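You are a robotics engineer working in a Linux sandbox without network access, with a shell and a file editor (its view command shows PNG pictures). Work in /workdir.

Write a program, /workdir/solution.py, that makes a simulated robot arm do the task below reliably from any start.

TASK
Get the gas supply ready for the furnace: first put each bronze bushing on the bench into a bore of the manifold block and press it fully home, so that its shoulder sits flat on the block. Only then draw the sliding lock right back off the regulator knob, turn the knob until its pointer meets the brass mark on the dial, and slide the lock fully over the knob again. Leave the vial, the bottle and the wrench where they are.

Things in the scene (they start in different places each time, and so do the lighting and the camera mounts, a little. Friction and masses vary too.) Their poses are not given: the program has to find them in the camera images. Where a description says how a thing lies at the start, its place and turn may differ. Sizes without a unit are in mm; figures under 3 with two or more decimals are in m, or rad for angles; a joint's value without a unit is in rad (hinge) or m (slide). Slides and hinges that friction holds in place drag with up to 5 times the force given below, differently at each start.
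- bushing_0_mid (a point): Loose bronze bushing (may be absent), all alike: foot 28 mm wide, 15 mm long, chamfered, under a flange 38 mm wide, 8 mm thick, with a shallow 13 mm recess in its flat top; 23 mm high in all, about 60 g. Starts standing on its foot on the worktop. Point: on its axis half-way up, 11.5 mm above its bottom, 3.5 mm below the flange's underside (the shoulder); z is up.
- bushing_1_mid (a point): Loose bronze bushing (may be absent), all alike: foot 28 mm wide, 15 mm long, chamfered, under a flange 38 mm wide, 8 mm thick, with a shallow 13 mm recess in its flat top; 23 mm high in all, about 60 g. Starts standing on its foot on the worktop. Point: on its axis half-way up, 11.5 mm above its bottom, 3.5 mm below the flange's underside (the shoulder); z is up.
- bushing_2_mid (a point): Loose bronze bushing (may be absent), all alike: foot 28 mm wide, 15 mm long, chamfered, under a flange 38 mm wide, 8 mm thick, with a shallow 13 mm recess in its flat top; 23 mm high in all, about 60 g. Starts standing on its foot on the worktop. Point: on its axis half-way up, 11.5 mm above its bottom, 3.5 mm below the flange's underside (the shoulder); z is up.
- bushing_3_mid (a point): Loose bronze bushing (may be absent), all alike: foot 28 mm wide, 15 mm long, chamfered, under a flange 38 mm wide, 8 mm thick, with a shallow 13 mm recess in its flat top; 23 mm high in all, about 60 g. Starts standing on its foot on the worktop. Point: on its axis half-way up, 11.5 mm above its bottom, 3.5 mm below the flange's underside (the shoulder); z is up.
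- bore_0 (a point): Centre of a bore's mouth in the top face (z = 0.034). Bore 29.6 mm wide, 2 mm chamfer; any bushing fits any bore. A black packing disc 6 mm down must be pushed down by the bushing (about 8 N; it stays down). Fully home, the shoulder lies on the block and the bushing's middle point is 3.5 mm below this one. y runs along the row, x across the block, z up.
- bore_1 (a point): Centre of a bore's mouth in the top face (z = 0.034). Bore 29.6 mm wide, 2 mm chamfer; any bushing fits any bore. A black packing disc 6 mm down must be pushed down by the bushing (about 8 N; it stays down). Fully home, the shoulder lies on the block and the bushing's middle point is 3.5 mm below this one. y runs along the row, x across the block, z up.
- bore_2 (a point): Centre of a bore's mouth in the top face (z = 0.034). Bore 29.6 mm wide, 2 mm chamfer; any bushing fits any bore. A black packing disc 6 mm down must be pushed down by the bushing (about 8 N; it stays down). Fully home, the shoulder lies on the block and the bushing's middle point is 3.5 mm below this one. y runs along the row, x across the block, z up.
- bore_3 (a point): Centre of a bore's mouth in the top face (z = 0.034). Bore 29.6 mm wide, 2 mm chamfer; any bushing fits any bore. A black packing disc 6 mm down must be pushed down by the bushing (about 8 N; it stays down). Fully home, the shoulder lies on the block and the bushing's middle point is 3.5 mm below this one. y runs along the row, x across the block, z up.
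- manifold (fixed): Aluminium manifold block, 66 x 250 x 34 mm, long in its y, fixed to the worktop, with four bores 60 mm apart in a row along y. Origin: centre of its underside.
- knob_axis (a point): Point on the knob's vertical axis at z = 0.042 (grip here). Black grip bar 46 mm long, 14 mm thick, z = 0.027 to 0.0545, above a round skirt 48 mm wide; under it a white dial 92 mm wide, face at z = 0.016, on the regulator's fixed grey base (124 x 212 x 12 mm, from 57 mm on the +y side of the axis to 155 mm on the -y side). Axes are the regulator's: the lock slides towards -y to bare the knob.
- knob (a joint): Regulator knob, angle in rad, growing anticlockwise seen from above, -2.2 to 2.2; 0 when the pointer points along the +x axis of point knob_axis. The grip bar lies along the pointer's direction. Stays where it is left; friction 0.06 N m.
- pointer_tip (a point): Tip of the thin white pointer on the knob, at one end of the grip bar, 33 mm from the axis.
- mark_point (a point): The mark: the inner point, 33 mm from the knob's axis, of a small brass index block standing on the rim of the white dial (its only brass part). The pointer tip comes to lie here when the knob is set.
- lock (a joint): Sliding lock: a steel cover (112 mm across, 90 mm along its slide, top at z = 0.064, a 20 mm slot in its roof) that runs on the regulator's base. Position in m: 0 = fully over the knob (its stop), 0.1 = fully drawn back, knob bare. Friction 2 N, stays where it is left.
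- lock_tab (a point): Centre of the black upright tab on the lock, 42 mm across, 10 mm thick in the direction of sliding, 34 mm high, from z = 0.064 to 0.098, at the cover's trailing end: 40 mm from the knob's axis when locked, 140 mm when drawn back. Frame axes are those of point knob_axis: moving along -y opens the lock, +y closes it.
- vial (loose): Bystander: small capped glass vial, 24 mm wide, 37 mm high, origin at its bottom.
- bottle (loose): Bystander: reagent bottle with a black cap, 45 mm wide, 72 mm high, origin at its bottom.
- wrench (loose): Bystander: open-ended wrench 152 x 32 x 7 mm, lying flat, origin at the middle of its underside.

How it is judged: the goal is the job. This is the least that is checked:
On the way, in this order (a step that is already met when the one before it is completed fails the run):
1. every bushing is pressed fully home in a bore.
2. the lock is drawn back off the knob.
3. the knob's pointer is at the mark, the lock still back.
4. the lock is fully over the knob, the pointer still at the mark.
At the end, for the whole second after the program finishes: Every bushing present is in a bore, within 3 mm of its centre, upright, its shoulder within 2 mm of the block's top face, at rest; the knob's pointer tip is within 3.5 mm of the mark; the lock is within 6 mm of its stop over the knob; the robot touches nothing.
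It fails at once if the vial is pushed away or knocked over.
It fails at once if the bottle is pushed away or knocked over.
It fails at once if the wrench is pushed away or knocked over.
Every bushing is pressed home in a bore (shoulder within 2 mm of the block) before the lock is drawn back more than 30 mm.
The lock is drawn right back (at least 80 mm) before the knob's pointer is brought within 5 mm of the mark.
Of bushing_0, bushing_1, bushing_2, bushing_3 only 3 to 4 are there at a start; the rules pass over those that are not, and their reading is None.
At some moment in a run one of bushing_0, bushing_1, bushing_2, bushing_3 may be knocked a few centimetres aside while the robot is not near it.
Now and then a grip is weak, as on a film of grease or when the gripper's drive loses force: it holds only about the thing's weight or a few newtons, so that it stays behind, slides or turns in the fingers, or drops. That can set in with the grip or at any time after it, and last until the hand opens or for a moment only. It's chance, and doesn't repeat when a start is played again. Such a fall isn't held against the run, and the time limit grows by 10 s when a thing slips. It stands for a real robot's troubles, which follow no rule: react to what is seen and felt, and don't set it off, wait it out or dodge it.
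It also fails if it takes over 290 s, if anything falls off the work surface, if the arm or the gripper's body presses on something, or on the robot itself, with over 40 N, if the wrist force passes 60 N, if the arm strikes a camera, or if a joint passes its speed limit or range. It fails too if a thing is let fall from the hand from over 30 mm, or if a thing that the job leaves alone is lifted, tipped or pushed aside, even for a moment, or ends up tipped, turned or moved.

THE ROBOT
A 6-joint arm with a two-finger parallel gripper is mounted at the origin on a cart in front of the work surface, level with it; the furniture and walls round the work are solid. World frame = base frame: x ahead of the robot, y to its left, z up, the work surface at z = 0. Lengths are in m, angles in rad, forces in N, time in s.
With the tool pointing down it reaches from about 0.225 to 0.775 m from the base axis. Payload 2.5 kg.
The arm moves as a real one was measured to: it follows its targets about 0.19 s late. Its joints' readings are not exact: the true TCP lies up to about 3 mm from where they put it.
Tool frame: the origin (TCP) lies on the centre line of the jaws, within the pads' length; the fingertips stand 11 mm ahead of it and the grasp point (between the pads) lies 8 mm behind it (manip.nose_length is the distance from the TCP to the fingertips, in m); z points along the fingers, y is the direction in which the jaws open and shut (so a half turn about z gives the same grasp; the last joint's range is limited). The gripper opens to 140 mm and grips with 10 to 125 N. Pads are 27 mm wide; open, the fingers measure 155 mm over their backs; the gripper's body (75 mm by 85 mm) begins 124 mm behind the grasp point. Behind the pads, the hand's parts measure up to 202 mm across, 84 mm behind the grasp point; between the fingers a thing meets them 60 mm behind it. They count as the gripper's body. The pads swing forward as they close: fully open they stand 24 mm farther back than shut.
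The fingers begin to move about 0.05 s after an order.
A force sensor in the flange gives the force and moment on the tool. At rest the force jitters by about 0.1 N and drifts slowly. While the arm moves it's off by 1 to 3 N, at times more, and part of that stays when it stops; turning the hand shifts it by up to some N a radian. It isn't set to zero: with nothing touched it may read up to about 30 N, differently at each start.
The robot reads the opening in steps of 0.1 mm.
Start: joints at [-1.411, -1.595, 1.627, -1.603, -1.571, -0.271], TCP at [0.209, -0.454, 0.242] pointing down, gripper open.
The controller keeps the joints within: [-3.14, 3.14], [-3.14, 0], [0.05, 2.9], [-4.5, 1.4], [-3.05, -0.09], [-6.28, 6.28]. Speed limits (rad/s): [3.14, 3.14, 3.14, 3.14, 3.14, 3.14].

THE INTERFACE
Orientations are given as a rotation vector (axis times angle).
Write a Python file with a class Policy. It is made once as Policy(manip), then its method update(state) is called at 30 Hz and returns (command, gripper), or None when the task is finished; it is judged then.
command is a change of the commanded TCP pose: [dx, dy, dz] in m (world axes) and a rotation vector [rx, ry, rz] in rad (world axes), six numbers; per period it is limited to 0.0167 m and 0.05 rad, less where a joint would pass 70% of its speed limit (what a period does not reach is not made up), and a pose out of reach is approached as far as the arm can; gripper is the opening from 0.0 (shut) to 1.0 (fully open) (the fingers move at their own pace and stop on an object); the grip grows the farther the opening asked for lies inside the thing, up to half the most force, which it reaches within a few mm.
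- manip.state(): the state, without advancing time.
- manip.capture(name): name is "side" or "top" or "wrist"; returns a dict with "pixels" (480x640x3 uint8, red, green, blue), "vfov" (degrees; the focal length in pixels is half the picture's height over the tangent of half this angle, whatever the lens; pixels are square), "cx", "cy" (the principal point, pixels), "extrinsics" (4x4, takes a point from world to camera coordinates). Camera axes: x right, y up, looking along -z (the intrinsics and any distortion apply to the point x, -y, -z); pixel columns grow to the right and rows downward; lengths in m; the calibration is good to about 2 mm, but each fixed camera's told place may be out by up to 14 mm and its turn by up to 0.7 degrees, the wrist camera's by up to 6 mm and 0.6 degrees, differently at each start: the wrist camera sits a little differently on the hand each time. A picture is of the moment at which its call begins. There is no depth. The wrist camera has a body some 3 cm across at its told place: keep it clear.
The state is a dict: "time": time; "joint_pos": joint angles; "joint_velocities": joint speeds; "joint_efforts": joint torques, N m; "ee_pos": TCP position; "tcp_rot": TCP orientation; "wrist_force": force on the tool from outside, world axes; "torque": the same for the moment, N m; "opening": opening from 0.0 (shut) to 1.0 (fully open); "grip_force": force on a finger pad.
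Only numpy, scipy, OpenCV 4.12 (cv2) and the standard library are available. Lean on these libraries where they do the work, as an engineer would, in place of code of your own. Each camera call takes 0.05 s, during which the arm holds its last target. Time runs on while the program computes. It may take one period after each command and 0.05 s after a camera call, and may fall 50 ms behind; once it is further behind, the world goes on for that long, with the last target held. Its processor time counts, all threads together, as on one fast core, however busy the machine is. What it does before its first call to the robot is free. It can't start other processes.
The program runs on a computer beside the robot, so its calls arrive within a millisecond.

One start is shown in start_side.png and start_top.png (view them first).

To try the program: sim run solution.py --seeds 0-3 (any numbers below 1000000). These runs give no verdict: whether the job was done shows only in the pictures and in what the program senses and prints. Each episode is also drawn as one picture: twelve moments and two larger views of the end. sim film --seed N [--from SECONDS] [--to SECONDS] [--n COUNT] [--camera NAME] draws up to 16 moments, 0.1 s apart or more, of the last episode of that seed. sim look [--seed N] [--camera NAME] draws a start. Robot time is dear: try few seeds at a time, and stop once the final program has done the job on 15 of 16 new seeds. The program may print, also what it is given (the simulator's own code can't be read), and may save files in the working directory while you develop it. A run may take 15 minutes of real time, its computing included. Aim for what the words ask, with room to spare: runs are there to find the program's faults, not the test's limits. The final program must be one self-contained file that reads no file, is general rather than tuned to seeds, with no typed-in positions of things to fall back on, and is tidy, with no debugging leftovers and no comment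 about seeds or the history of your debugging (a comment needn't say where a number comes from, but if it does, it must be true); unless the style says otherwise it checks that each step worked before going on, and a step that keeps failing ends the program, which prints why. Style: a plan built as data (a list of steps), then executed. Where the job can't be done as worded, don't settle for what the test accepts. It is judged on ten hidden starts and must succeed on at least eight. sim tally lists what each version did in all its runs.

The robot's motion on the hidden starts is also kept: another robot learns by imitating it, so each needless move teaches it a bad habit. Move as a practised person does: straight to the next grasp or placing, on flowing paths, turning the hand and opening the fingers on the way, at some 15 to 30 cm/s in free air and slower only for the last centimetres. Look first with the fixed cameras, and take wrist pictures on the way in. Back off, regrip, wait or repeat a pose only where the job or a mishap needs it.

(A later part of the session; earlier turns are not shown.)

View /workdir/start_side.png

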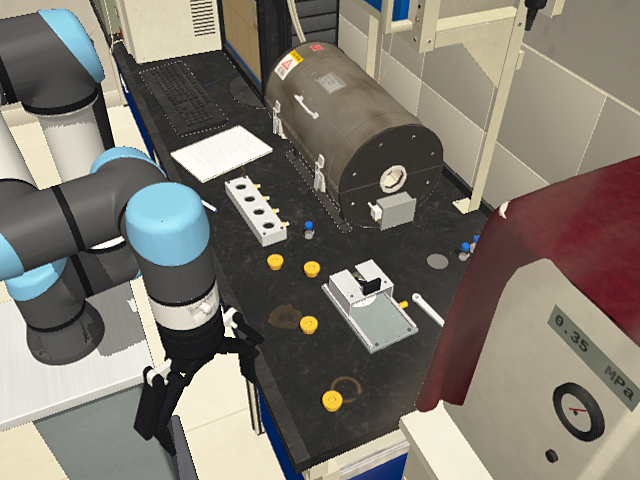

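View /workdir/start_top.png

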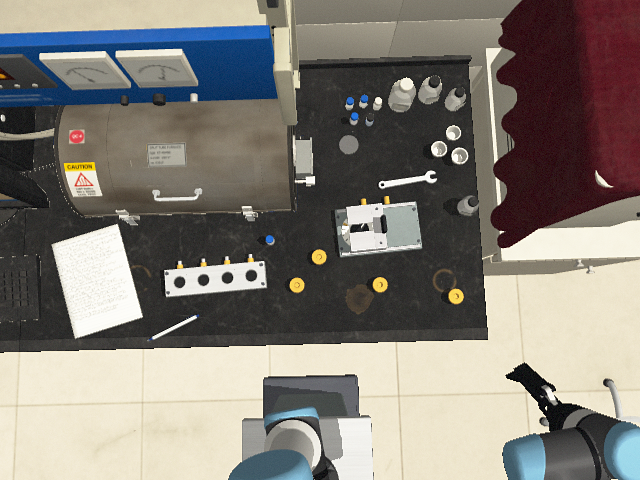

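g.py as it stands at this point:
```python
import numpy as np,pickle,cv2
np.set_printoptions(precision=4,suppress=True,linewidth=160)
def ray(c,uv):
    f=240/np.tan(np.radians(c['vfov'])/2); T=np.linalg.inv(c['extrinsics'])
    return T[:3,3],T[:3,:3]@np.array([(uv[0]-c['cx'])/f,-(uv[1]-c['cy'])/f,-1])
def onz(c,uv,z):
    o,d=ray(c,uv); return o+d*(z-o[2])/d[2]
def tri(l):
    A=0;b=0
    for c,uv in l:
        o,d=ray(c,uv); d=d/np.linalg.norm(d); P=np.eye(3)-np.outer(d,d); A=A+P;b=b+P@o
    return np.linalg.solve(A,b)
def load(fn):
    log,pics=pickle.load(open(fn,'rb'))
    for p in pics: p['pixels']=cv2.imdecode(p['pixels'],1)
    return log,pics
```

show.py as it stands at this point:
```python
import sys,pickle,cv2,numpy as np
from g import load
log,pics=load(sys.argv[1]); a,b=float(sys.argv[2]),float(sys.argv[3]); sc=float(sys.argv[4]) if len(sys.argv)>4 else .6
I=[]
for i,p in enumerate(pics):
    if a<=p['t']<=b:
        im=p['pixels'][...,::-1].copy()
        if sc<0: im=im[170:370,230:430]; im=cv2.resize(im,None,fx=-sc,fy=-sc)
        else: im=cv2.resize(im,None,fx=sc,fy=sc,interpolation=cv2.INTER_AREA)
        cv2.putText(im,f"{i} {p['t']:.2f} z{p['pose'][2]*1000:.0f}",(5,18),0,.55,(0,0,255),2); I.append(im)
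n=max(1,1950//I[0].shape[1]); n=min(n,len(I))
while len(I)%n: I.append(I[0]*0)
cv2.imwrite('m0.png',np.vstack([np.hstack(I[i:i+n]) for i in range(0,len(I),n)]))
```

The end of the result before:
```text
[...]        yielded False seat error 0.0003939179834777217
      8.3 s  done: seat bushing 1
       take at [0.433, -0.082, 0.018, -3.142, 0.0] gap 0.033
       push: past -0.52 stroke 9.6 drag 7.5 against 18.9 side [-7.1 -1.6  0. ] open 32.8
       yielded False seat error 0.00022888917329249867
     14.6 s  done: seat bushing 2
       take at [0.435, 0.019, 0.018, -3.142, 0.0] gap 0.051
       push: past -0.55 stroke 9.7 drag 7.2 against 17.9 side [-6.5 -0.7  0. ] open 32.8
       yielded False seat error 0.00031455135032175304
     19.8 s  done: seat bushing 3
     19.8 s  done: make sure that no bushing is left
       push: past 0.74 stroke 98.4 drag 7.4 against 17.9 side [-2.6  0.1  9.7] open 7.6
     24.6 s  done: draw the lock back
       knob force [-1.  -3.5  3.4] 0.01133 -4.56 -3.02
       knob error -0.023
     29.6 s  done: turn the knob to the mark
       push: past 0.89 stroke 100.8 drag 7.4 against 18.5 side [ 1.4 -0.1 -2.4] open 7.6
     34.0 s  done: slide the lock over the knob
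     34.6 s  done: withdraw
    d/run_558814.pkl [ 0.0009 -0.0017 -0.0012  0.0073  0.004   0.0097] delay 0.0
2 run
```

```bash
cd /workdir; cat > lg.py <<'E'
from g import *
import sys
log,pics=load(sys.argv[1])
for st,p,m,g in log[::int(sys.argv[4])]:
  if float(sys.argv[2])<st['time']<float(sys.argv[3]): print(round(st['time'],2),(p[:3]*1000).round(1),p[3:].round(3),(m[:3]*1000).round(1),m[3:].round(3),round(g*1000),round(st['opening']*140,1),round(st['grip_force'],1),(st['wrist_force']).round(1))
E
python3 lg.py d/run_502165.pkl 26.5 28 2; python3 lg.py d/run_502165.pkl 30.7 33.3 4; echo;  python3 lg.py d/run_583213.pkl 3.4 5.2 2; echo; python3 lg.py d/run_583213.pkl 26 28 2;echo; python3 lg.py d/run_514042.pkl 3.4 4.6 1;  python3 show.py d/run_583213.pkl 3.5 7.5 .5; cp m0.png m1.png;  python3 show.py d/run_514042.pkl 2.6 8 .5
```

View /workdir/m1.png

View /workdir/m0.png

```text
26.54 [503.9 -47.6  23.3] [-3.142  0.   ] [504.  -44.9  42.9] [-3.142  0.   ] 50 50.0 0.0 [ 7.1 -8.7 -4.5]
26.61 [503.9 -47.6  20. ] [-3.142  0.   ] [503.9 -46.3  36.3] [-3.142  0.   ] 50 50.0 0.0 [ 7.1 -8.2 -5.3]
26.68 [503.9 -47.6  18.3] [-3.142  0.   ] [503.9 -47.   30.5] [-3.142 -0.   ] 50 50.0 0.0 [ 6.9 -8.6 -5.3]
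26.79 [503.9 -47.5  17.5] [-3.142  0.   ] [503.8 -47.3  23.4] [-3.142 -0.   ] 50 50.0 0.0 [ 6.7 -8.  -4.5]
26.86 [503.9 -47.5  17.5] [-3.142  0.   ] [503.9 -47.5  21. ] [-3.142 -0.   ] 50 50.0 0.0 [ 6.7 -8.  -4.7]
26.93 [503.9 -47.5  17.5] [-3.142  0.   ] [503.9 -47.5  19.4] [-3.142 -0.   ] 39 50.0 0.0 [ 6.6 -8.3 -5.1]
26.99 [503.9 -47.5  17.5] [-3.142  0.   ] [503.9 -47.5  18.5] [-3.142 -0.   ] 37 47.6 0.0 [ 6.9 -8.  -5.4]
27.06 [503.9 -47.5  17.5] [-3.142  0.   ] [503.9 -47.6  18. ] [-3.142 -0.   ] 33 37.8 0.8 [ 6.6 -7.7 -3.9]
27.12 [503.9 -47.5  17.5] [-3.142  0.   ] [504.2 -47.6  18.1] [-3.142  0.001] 26 34.8 35.5 [ 4.3 -7.3  7.8]
27.19 [503.9 -47.5  17.5] [-3.142  0.   ] [504.5 -47.7  18.4] [-3.142  0.002] 26 32.9 61.0 [ 3.4 -7.   8.2]
27.31 [503.9 -47.5  23. ] [-3.142  0.   ] [504.5 -47.7  18.4] [-3.142  0.002] 26 32.9 61.1 [ 3.1 -6.9  9.5]
27.38 [503.9 -47.5  26.5] [-3.142  0.   ] [504.4 -47.7  18.5] [-3.141  0.002] 26 32.9 61.1 [ 7.  -7.7 -1.6]
27.49 [503.9 -47.5  26.5] [-3.142  0.   ] [503.9 -47.5  21.9] [-3.142 -0.   ] 50 32.8 61.4 [ 6.3 -8.8 -5.6]
27.56 [503.9 -47.5  26.5] [-3.142  0.   ] [504.  -47.6  24.1] [-3.142  0.   ] 50 42.8 0.0 [ 6.9 -8.  -4.6]
27.62 [503.9 -47.5  26.5] [-3.142  0.   ] [504.  -47.6  25.2] [-3.142  0.   ] 50 49.9 0.0 [ 6.5 -8.4 -4.7]
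27.74 [503.9 -47.5  26.5] [-3.142  0.   ] [504.  -47.6  26.1] [-3.142  0.   ] 50 50.0 0.0 [ 6.3 -8.3 -4.7]
27.81 [503.9 -47.5  26.5] [-3.142  0.   ] [503.9 -47.6  26.3] [-3.142  0.   ] 50 50.0 0.0 [ 6.5 -8.2 -4.5]
27.93 [503.9 -47.5  26.5] [-3.142  0.   ] [503.9 -47.5  26.4] [-3.142 -0.   ] 50 50.0 0.0 [ 6.7 -8.2 -4.9]
27.99 [503.9 -47.5  26.5] [-3.142  0.   ] [503.9 -47.5  26.5] [-3.142 -0.   ] 50 50.0 0.0 [ 6.8 -8.5 -4.7]
30.77 [504.  -47.6 200. ] [-3.142  0.   ] [504.1 -47.6 199.8] [-3.142  0.   ] 100 100.0 0.0 [ 7.3 -8.1 -5.5]
30.96 [504.2 -47.7 194.9] [-3.141  0.027] [504.1 -47.6 199.9] [-3.141  0.001] 100 100.0 0.0 [ 7.1 -8.5 -5.4]
31.14 [504.8 -47.9 177.8] [-3.139  0.106] [504.4 -47.7 195.2] [-3.141  0.025] 50 77.7 0.0 [ 6.3 -7.9 -5.1]
31.27 [505.3 -48.1 159.7] [-3.137  0.173] [505.2 -48.  186.7] [-3.14   0.066] 50 50.3 0.0 [ 6.7 -8.5 -4. ]
31.46 [506.  -48.4 130.4] [-3.135  0.259] [505.7 -48.3 163.8] [-3.138  0.154] 50 50.0 0.0 [ 5.6 -8.4 -6.3]
31.59 [506.4 -48.6 104.3] [-3.134  0.312] [506.7 -48.7 146.5] [-3.136  0.212] 50 50.0 0.0 [ 6.1 -8.2 -3.3]
31.77 [506.7 -48.7  63.9] [-3.133  0.325] [506.9 -48.9 113.8] [-3.135  0.285] 50 50.0 0.0 [ 6.1 -7.8 -5.7]
31.91 [506.8 -48.7  43. ] [-3.133  0.325] [507.7 -49.2  88. ] [-3.134  0.31 ] 50 50.0 0.0 [ 6.  -7.9 -5.8]
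32.09 [506.8 -48.7  26.4] [-3.133  0.325] [507.1 -48.9  53.2] [-3.133  0.317] 50 50.0 0.0 [ 6.5 -7.9 -6.7]
32.23 [506.8 -48.7  19.7] [-3.133  0.325] [507.  -48.9  38. ] [-3.133  0.318] 50 50.0 0.0 [ 5.7 -8.3 -6.2]
32.41 [506.8 -48.7  17.9] [-3.133  0.325] [506.8 -48.8  25.1] [-3.133  0.319] 50 50.0 0.0 [ 6.2 -8.7 -5.3]
32.54 [506.8 -48.7  17.9] [-3.133  0.325] [506.8 -48.7  21.5] [-3.133  0.319] 50 50.0 0.0 [ 6.6 -8.5 -5.3]
32.67 [506.8 -48.7  17.9] [-3.133  0.325] [506.8 -48.7  20.4] [-3.133  0.319] 50 50.0 0.0 [ 6.7 -8.4 -5.4]
32.81 [506.8 -48.7  17.9] [-3.133  0.325] [506.8 -48.7  20. ] [-3.133  0.319] 50 50.0 0.0 [ 6.6 -8.2 -5.3]
32.94 [506.8 -48.7  17.9] [-3.133  0.325] [506.8 -48.7  19.9] [-3.133  0.319] 50 50.0 0.0 [ 6.6 -8.  -5.3]
33.08 [506.8 -48.7  17.9] [-3.133  0.325] [506.8 -48.7  19.9] [-3.133  0.319] 50 50.0 0.0 [ 6.7 -8.2 -5.1]
33.21 [506.8 -48.7  19.9] [-3.133  0.319] [506.8 -48.7  19.9] [-3.133  0.319] 50 50.0 0.0 [ 6.6 -8.3 -5.3]

3.45 [ 511.4 -351.7   17.5] [-3.142  0.   ] [ 511.4 -351.7   18.4] [-3.142 -0.   ] 37 47.6 0.0 [ 9.4 -6.1 -1. ]
3.52 [ 511.4 -351.7   17.5] [-3.142  0.   ] [ 511.3 -351.7   17.9] [-3.142 -0.   ] 33 37.8 0.7 [ 9.1 -6.9  0.1]
3.58 [ 511.4 -351.7   17.5] [-3.142  0.   ] [ 511.6 -351.9   18.1] [-3.142  0.   ] 26 34.8 35.8 [ 7.3 -5.1  7.8]
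3.65 [ 511.4 -351.7   17.5] [-3.142  0.   ] [ 511.7 -352.1   18.4] [-3.142  0.001] 26 33.0 61.5 [ 7.7 -4.7  8.3]
3.77 [ 511.4 -351.7   23. ] [-3.142  0.   ] [ 511.7 -352.1   18.4] [-3.142  0.001] 26 33.0 61.6 [ 7.5 -4.5  9.8]
3.83 [ 511.4 -351.7   30.4] [-3.142  0.   ] [ 511.7 -352.    18.5] [-3.142  0.001] 26 32.9 61.2 [ 9.9 -7.   1.4]
3.9 [ 511.3 -348.7   35.6] [-3.142  0.   ] [ 511.3 -351.6   19.9] [-3.142 -0.   ] 26 32.9 61.3 [ 9.3 -6.2 -3.2]
3.97 [ 511.1 -340.3   39.3] [-3.142  0.   ] [ 511.3 -351.5   24.1] [-3.142 -0.001] 26 32.9 61.3 [ 9.9 -6.5 -2.5]
4.03 [ 510.8 -328.    42.8] [-3.142  0.   ] [ 511.3 -350.1   29. ] [-3.142 -0.   ] 26 32.9 61.4 [ 9.4 -8.  -1.9]
4.15 [ 510.5 -300.5   48.1] [-3.142  0.   ] [ 511.2 -342.1   36.2] [-3.142 -0.   ] 26 32.9 61.4 [ 8.8 -7.5 -1.8]
4.22 [ 510.5 -280.9   51.2] [-3.142  0.   ] [ 511.  -334.6   39.4] [-3.142 -0.   ] 26 32.9 61.4 [ 9.  -8.5 -2. ]
4.28 [ 510.6 -263.1   53.6] [-3.142  0.   ] [ 510.9 -320.5   43.1] [-3.142 -0.   ] 26 32.9 61.4 [ 9.2 -6.7 -1.6]
4.35 [ 511.  -245.2   55.9] [-3.142  0.   ] [ 511.1 -303.4   46.8] [-3.142 -0.   ] 26 32.9 61.4 [ 9.5 -6.4 -1.4]
4.47 [ 512.  -217.4   58.9] [-3.142  0.   ] [ 511.4 -274.5   51.8] [-3.141  0.   ] 26 32.9 61.4 [ 9.2 -5.8 -1. ]
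4.53 [ 512.9 -196.    61.1] [-3.142  0.   ] [ 511.5 -260.1   53.9] [-3.142 -0.   ] 26 32.9 61.4 [ 9.  -8.  -1.7]
4.6 [ 514.  -178.1   62.8] [-3.142  0.   ] [ 512.1 -241.7   56.1] [-3.142 -0.   ] 26 32.9 61.4 [ 8.1 -6.9 -2.4]
4.72 [ 514.  -178.1   62.8] [-3.142  0.   ] [ 513.5 -207.7   59.9] [-3.141 -0.   ] 50 32.9 61.4 [ 9.8 -5.2 -2.2]
4.78 [ 514.  -178.1   62.8] [-3.142  0.   ] [ 514.  -194.3   61.3] [-3.141  0.   ] 50 35.4 28.8 [ 9.4 -4.2 -2.4]
4.85 [ 514.  -178.1   62.8] [-3.142  0.   ] [ 514.1 -186.6   62.1] [-3.141  0.   ] 50 49.1 0.0 [ 9.5 -5.2 -0.5]
4.92 [ 514.  -178.1   62.8] [-3.142  0.   ] [ 514.1 -182.5   62.6] [-3.141  0.   ] 50 49.9 0.0 [ 9.3 -5.9 -0.7]
4.98 [ 514.  -178.1   62.8] [-3.142  0.   ] [ 514.  -180.3   62.7] [-3.141  0.   ] 50 50.0 0.0 [ 9.5 -6.1 -1. ]
5.05 [ 514.  -178.1   62.8] [-3.142  0.   ] [ 514.  -179.2   62.7] [-3.141  0.   ] 50 50.0 0.0 [ 9.1 -6.4 -1.4]

26.02 [ 556.3 -155.7  111. ] [-3.896  0.1  ] [ 556.4 -157.6  108.9] [-3.629  0.059] 50 50.0 0.0 [ 9.1 -6.6 -1.7]
26.08 [ 556.1 -155.3  111.8] [-3.988  0.113] [ 556.3 -157.3  110.1] [-3.704  0.069] 50 50.0 0.0 [ 8.5 -6.3 -1.6]
26.15 [ 556.  -154.9  112.2] [-4.064  0.124] [ 556.1 -156.8  111.3] [-3.786  0.08 ] 50 50.0 0.0 [ 9.  -6.4 -1.1]
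26.27 [ 555.8 -154.4  112.7] [-4.159  0.137] [ 555.8 -156.   112.9] [-3.923  0.099] 50 50.0 0.0 [ 8.6 -6.7 -1.8]
26.33 [ 555.6 -153.9  113. ] [-4.254  0.15 ] [ 555.7 -155.7  113.4] [-3.988  0.108] 50 50.0 0.0 [ 9.3 -6.7 -1.5]
26.4 [ 555.4 -153.5  113.1] [-4.336  0.162] [ 555.5 -155.4  113.8] [-4.062  0.119] 50 50.0 0.0 [ 9.5 -6.7 -1. ]
26.52 [ 555.2 -153.1  113.1] [-4.411  0.172] [ 555.2 -154.6  114.4] [-4.203  0.138] 50 50.0 0.0 [ 9.2 -6.  -1.6]
26.58 [ 554.9 -152.3  111.8] [-4.433  0.175] [ 555.1 -154.2  114.6] [-4.265  0.146] 50 50.0 0.0 [ 8.9 -7.2 -1.2]
26.65 [ 554.9 -152.3  104.7] [-4.433  0.175] [ 555.  -153.9  114.7] [-4.323  0.155] 50 50.0 0.0 [ 9.1 -6.7 -0.9]
26.72 [ 554.9 -152.3   93.9] [-4.433  0.175] [ 554.9 -153.5  113.9] [-4.368  0.161] 50 50.0 0.0 [ 9.2 -6.3 -0.4]
26.83 [ 554.9 -152.3   73.2] [-4.433  0.175] [ 554.8 -153.1  106.5] [-4.408  0.167] 50 50.0 0.0 [ 9.  -6.7 -1. ]
26.9 [ 554.9 -152.3   55.6] [-4.433  0.175] [ 554.9 -153.   100.6] [-4.417  0.169] 50 50.0 0.0 [ 9.5 -6.9  1.2]
26.97 [ 554.9 -152.3   45.6] [-4.433  0.175] [ 555.3 -153.1   90.1] [-4.423  0.17 ] 50 50.0 0.0 [ 8.8 -6.6 -0.3]
27.03 [ 554.9 -152.3   37.7] [-4.433  0.175] [ 555.1 -153.    76.1] [-4.425  0.17 ] 50 50.0 0.0 [ 8.  -6.4 -1.9]
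27.15 [ 554.9 -152.8   52.3] [-4.43   0.172] [ 556.  -154.3   58.5] [-4.428  0.175] 50 49.9 39.5 [-26.7  -2.2  89.9]

3.41 [ 489.5 -334.7   17.5] [-3.142  0.   ] [ 489.4 -334.7   18.3] [-3.142 -0.   ] 37 47.6 0.0 [ 13.9 -17.4  -3.2]
3.44 [ 489.5 -334.7   17.5] [-3.142  0.   ] [ 489.5 -334.7   18.1] [-3.141 -0.   ] 35 40.7 0.0 [ 14.2 -17.4  -2.9]
3.48 [ 489.5 -334.7   17.5] [-3.142  0.   ] [ 489.5 -334.7   17.9] [-3.142 -0.   ] 33 37.8 0.8 [ 13.5 -18.8  -2.2]
3.51 [ 489.5 -334.7   17.5] [-3.142  0.   ] [ 489.5 -334.7   17.9] [-3.142  0.   ] 26 36.2 17.9 [ 11.5 -15.2   6.4]
3.54 [ 489.5 -334.7   17.5] [-3.142  0.   ] [ 489.6 -334.9   18.1] [-3.142  0.   ] 26 34.8 35.8 [ 11.8 -15.7   7.2]
3.58 [ 489.5 -334.7   17.5] [-3.142  0.   ] [ 489.7 -335.    18.2] [-3.142  0.001] 26 33.0 62.1 [ 10.2 -14.2  11.5]
3.61 [ 489.5 -334.7   17.5] [-3.142  0.   ] [ 489.8 -335.1   18.4] [-3.142  0.001] 26 33.0 61.4 [ 11.5 -15.3   7.5]
3.64 [ 489.5 -334.7   18.4] [-3.142  0.   ] [ 489.8 -335.    18.3] [-3.141  0.001] 26 32.9 62.4 [ 13.8 -17.6   3.4]
3.73 [ 489.5 -334.7   23. ] [-3.142  0.   ] [ 489.7 -334.9   18. ] [-3.142  0.001] 26 36.0 21.2 [ 13.5 -16.9  -3.7]
3.76 [ 489.5 -334.7   26.5] [-3.142  0.   ] [ 489.6 -334.8   17.8] [-3.142  0.   ] 26 37.3 6.3 [ 14.1 -17.1  -3.3]
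3.84 [ 489.5 -333.    34.5] [-3.142  0.   ] [ 489.4 -334.7   18.8] [-3.142 -0.   ] 26 37.6 2.6 [ 13.6 -17.7  -3.9]
3.88 [ 489.6 -330.    36.5] [-3.142  0.   ] [ 489.4 -334.7   19.8] [-3.142 -0.   ] 26 37.6 2.3 [ 13.  -17.7  -4.2]
3.91 [ 489.8 -325.8   38.4] [-3.142  0.   ] [ 489.4 -334.6   21.1] [-3.142 -0.   ] 26 37.6 2.0 [ 13.2 -17.7  -5.2]
3.94 [ 489.9 -320.6   40.1] [-3.142  0.   ] [ 489.3 -334.3   23.2] [-3.142 -0.001] 26 37.6 1.2 [ 13.2 -17.8  -4.7]
3.98 [ 490.1 -314.5   41.8] [-3.142  0.   ] [ 489.4 -333.6   25.9] [-3.142 -0.   ] 26 33.6 0.0 [ 12.4 -18.   -4.2]
4.01 [ 490.1 -314.5   41.8] [-3.142  0.   ] [ 489.5 -332.3   28.7] [-3.142 -0.   ] 26 26.7 0.0 [ 13.3 -17.7  -4.5]
4.04 [ 490.1 -314.5   41.8] [-3.142  0.   ] [ 489.6 -330.2   31.3] [-3.142 -0.   ] 50 26.1 0.0 [ 12.3 -18.   -4.5]
4.08 [ 490.1 -314.5   41.8] [-3.142  0.   ] [ 489.8 -327.4   33.7] [-3.142  0.   ] 50 26.0 0.0 [ 12.9 -16.9  -3.9]
4.11 [ 490.1 -314.5   41.8] [-3.142  0.   ] [ 490.  -324.5   35.8] [-3.142  0.   ] 50 28.4 0.0 [ 13.2 -16.8  -3.4]
4.14 [ 490.1 -314.5   41.8] [-3.142  0.   ] [ 490.1 -322.1   37.4] [-3.142  0.   ] 50 36.0 0.0 [ 13.5 -17.4  -3.7]
4.17 [ 490.1 -314.5   41.8] [-3.142  0.   ] [ 490.2 -320.1   38.6] [-3.141  0.   ] 50 44.2 0.0 [ 13.8 -17.7  -3.7]
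4.21 [ 490.1 -314.5   41.8] [-3.142  0.   ] [ 490.2 -318.6   39.6] [-3.141  0.   ] 50 49.4 0.0 [ 13.6 -17.1  -3.6]
4.24 [ 490.1 -314.5   41.8] [-3.142  0.   ] [ 490.2 -317.4   40.2] [-3.141  0.   ] 50 49.9 0.0 [ 13.1 -17.6  -3.8]
4.28 [ 490.1 -314.5   41.8] [-3.142  0.   ] [ 490.2 -316.6   40.7] [-3.141  0.   ] 50 49.9 0.0 [ 13.1 -17.2  -4. ]
4.31 [ 490.1 -314.5   41.8] [-3.142  0.   ] [ 490.2 -316.    41. ] [-3.141  0.   ] 50 50.0 0.0 [ 13.5 -17.1  -3.4]
4.34 [ 490.1 -314.5   41.8] [-3.142  0.   ] [ 490.2 -315.6   41.3] [-3.141  0.   ] 50 50.0 0.0 [ 13.3 -17.   -3.5]
4.38 [ 490.1 -314.5   41.8] [-3.142  0.   ] [ 490.2 -315.2   41.4] [-3.141  0.   ] 50 50.0 0.0 [ 13.  -17.2  -3.4]
4.46 [ 490.1 -314.5   41.8] [-3.142  0.   ] [ 490.2 -314.8   41.7] [-3.141  0.   ] 50 50.0 0.0 [ 13.4 -17.5  -4. ]
4.49 [ 490.1 -314.5   41.8] [-3.142  0.   ] [ 490.1 -314.7   41.6] [-3.141  0.   ] 50 50.0 0.0 [ 13.2 -17.5  -4.3]
4.53 [ 490.1 -314.5   41.8] [-3.142  0.   ] [ 490.1 -314.7   41.7] [-3.142  0.   ] 50 50.0 0.0 [ 13.3 -17.3  -3.9]
4.56 [ 490.1 -314.5   42.8] [-3.142  0.   ] [ 490.1 -314.6   41.7] [-3.142  0.   ] 50 50.0 0.0 [ 13.1 -17.3  -4.1]
```

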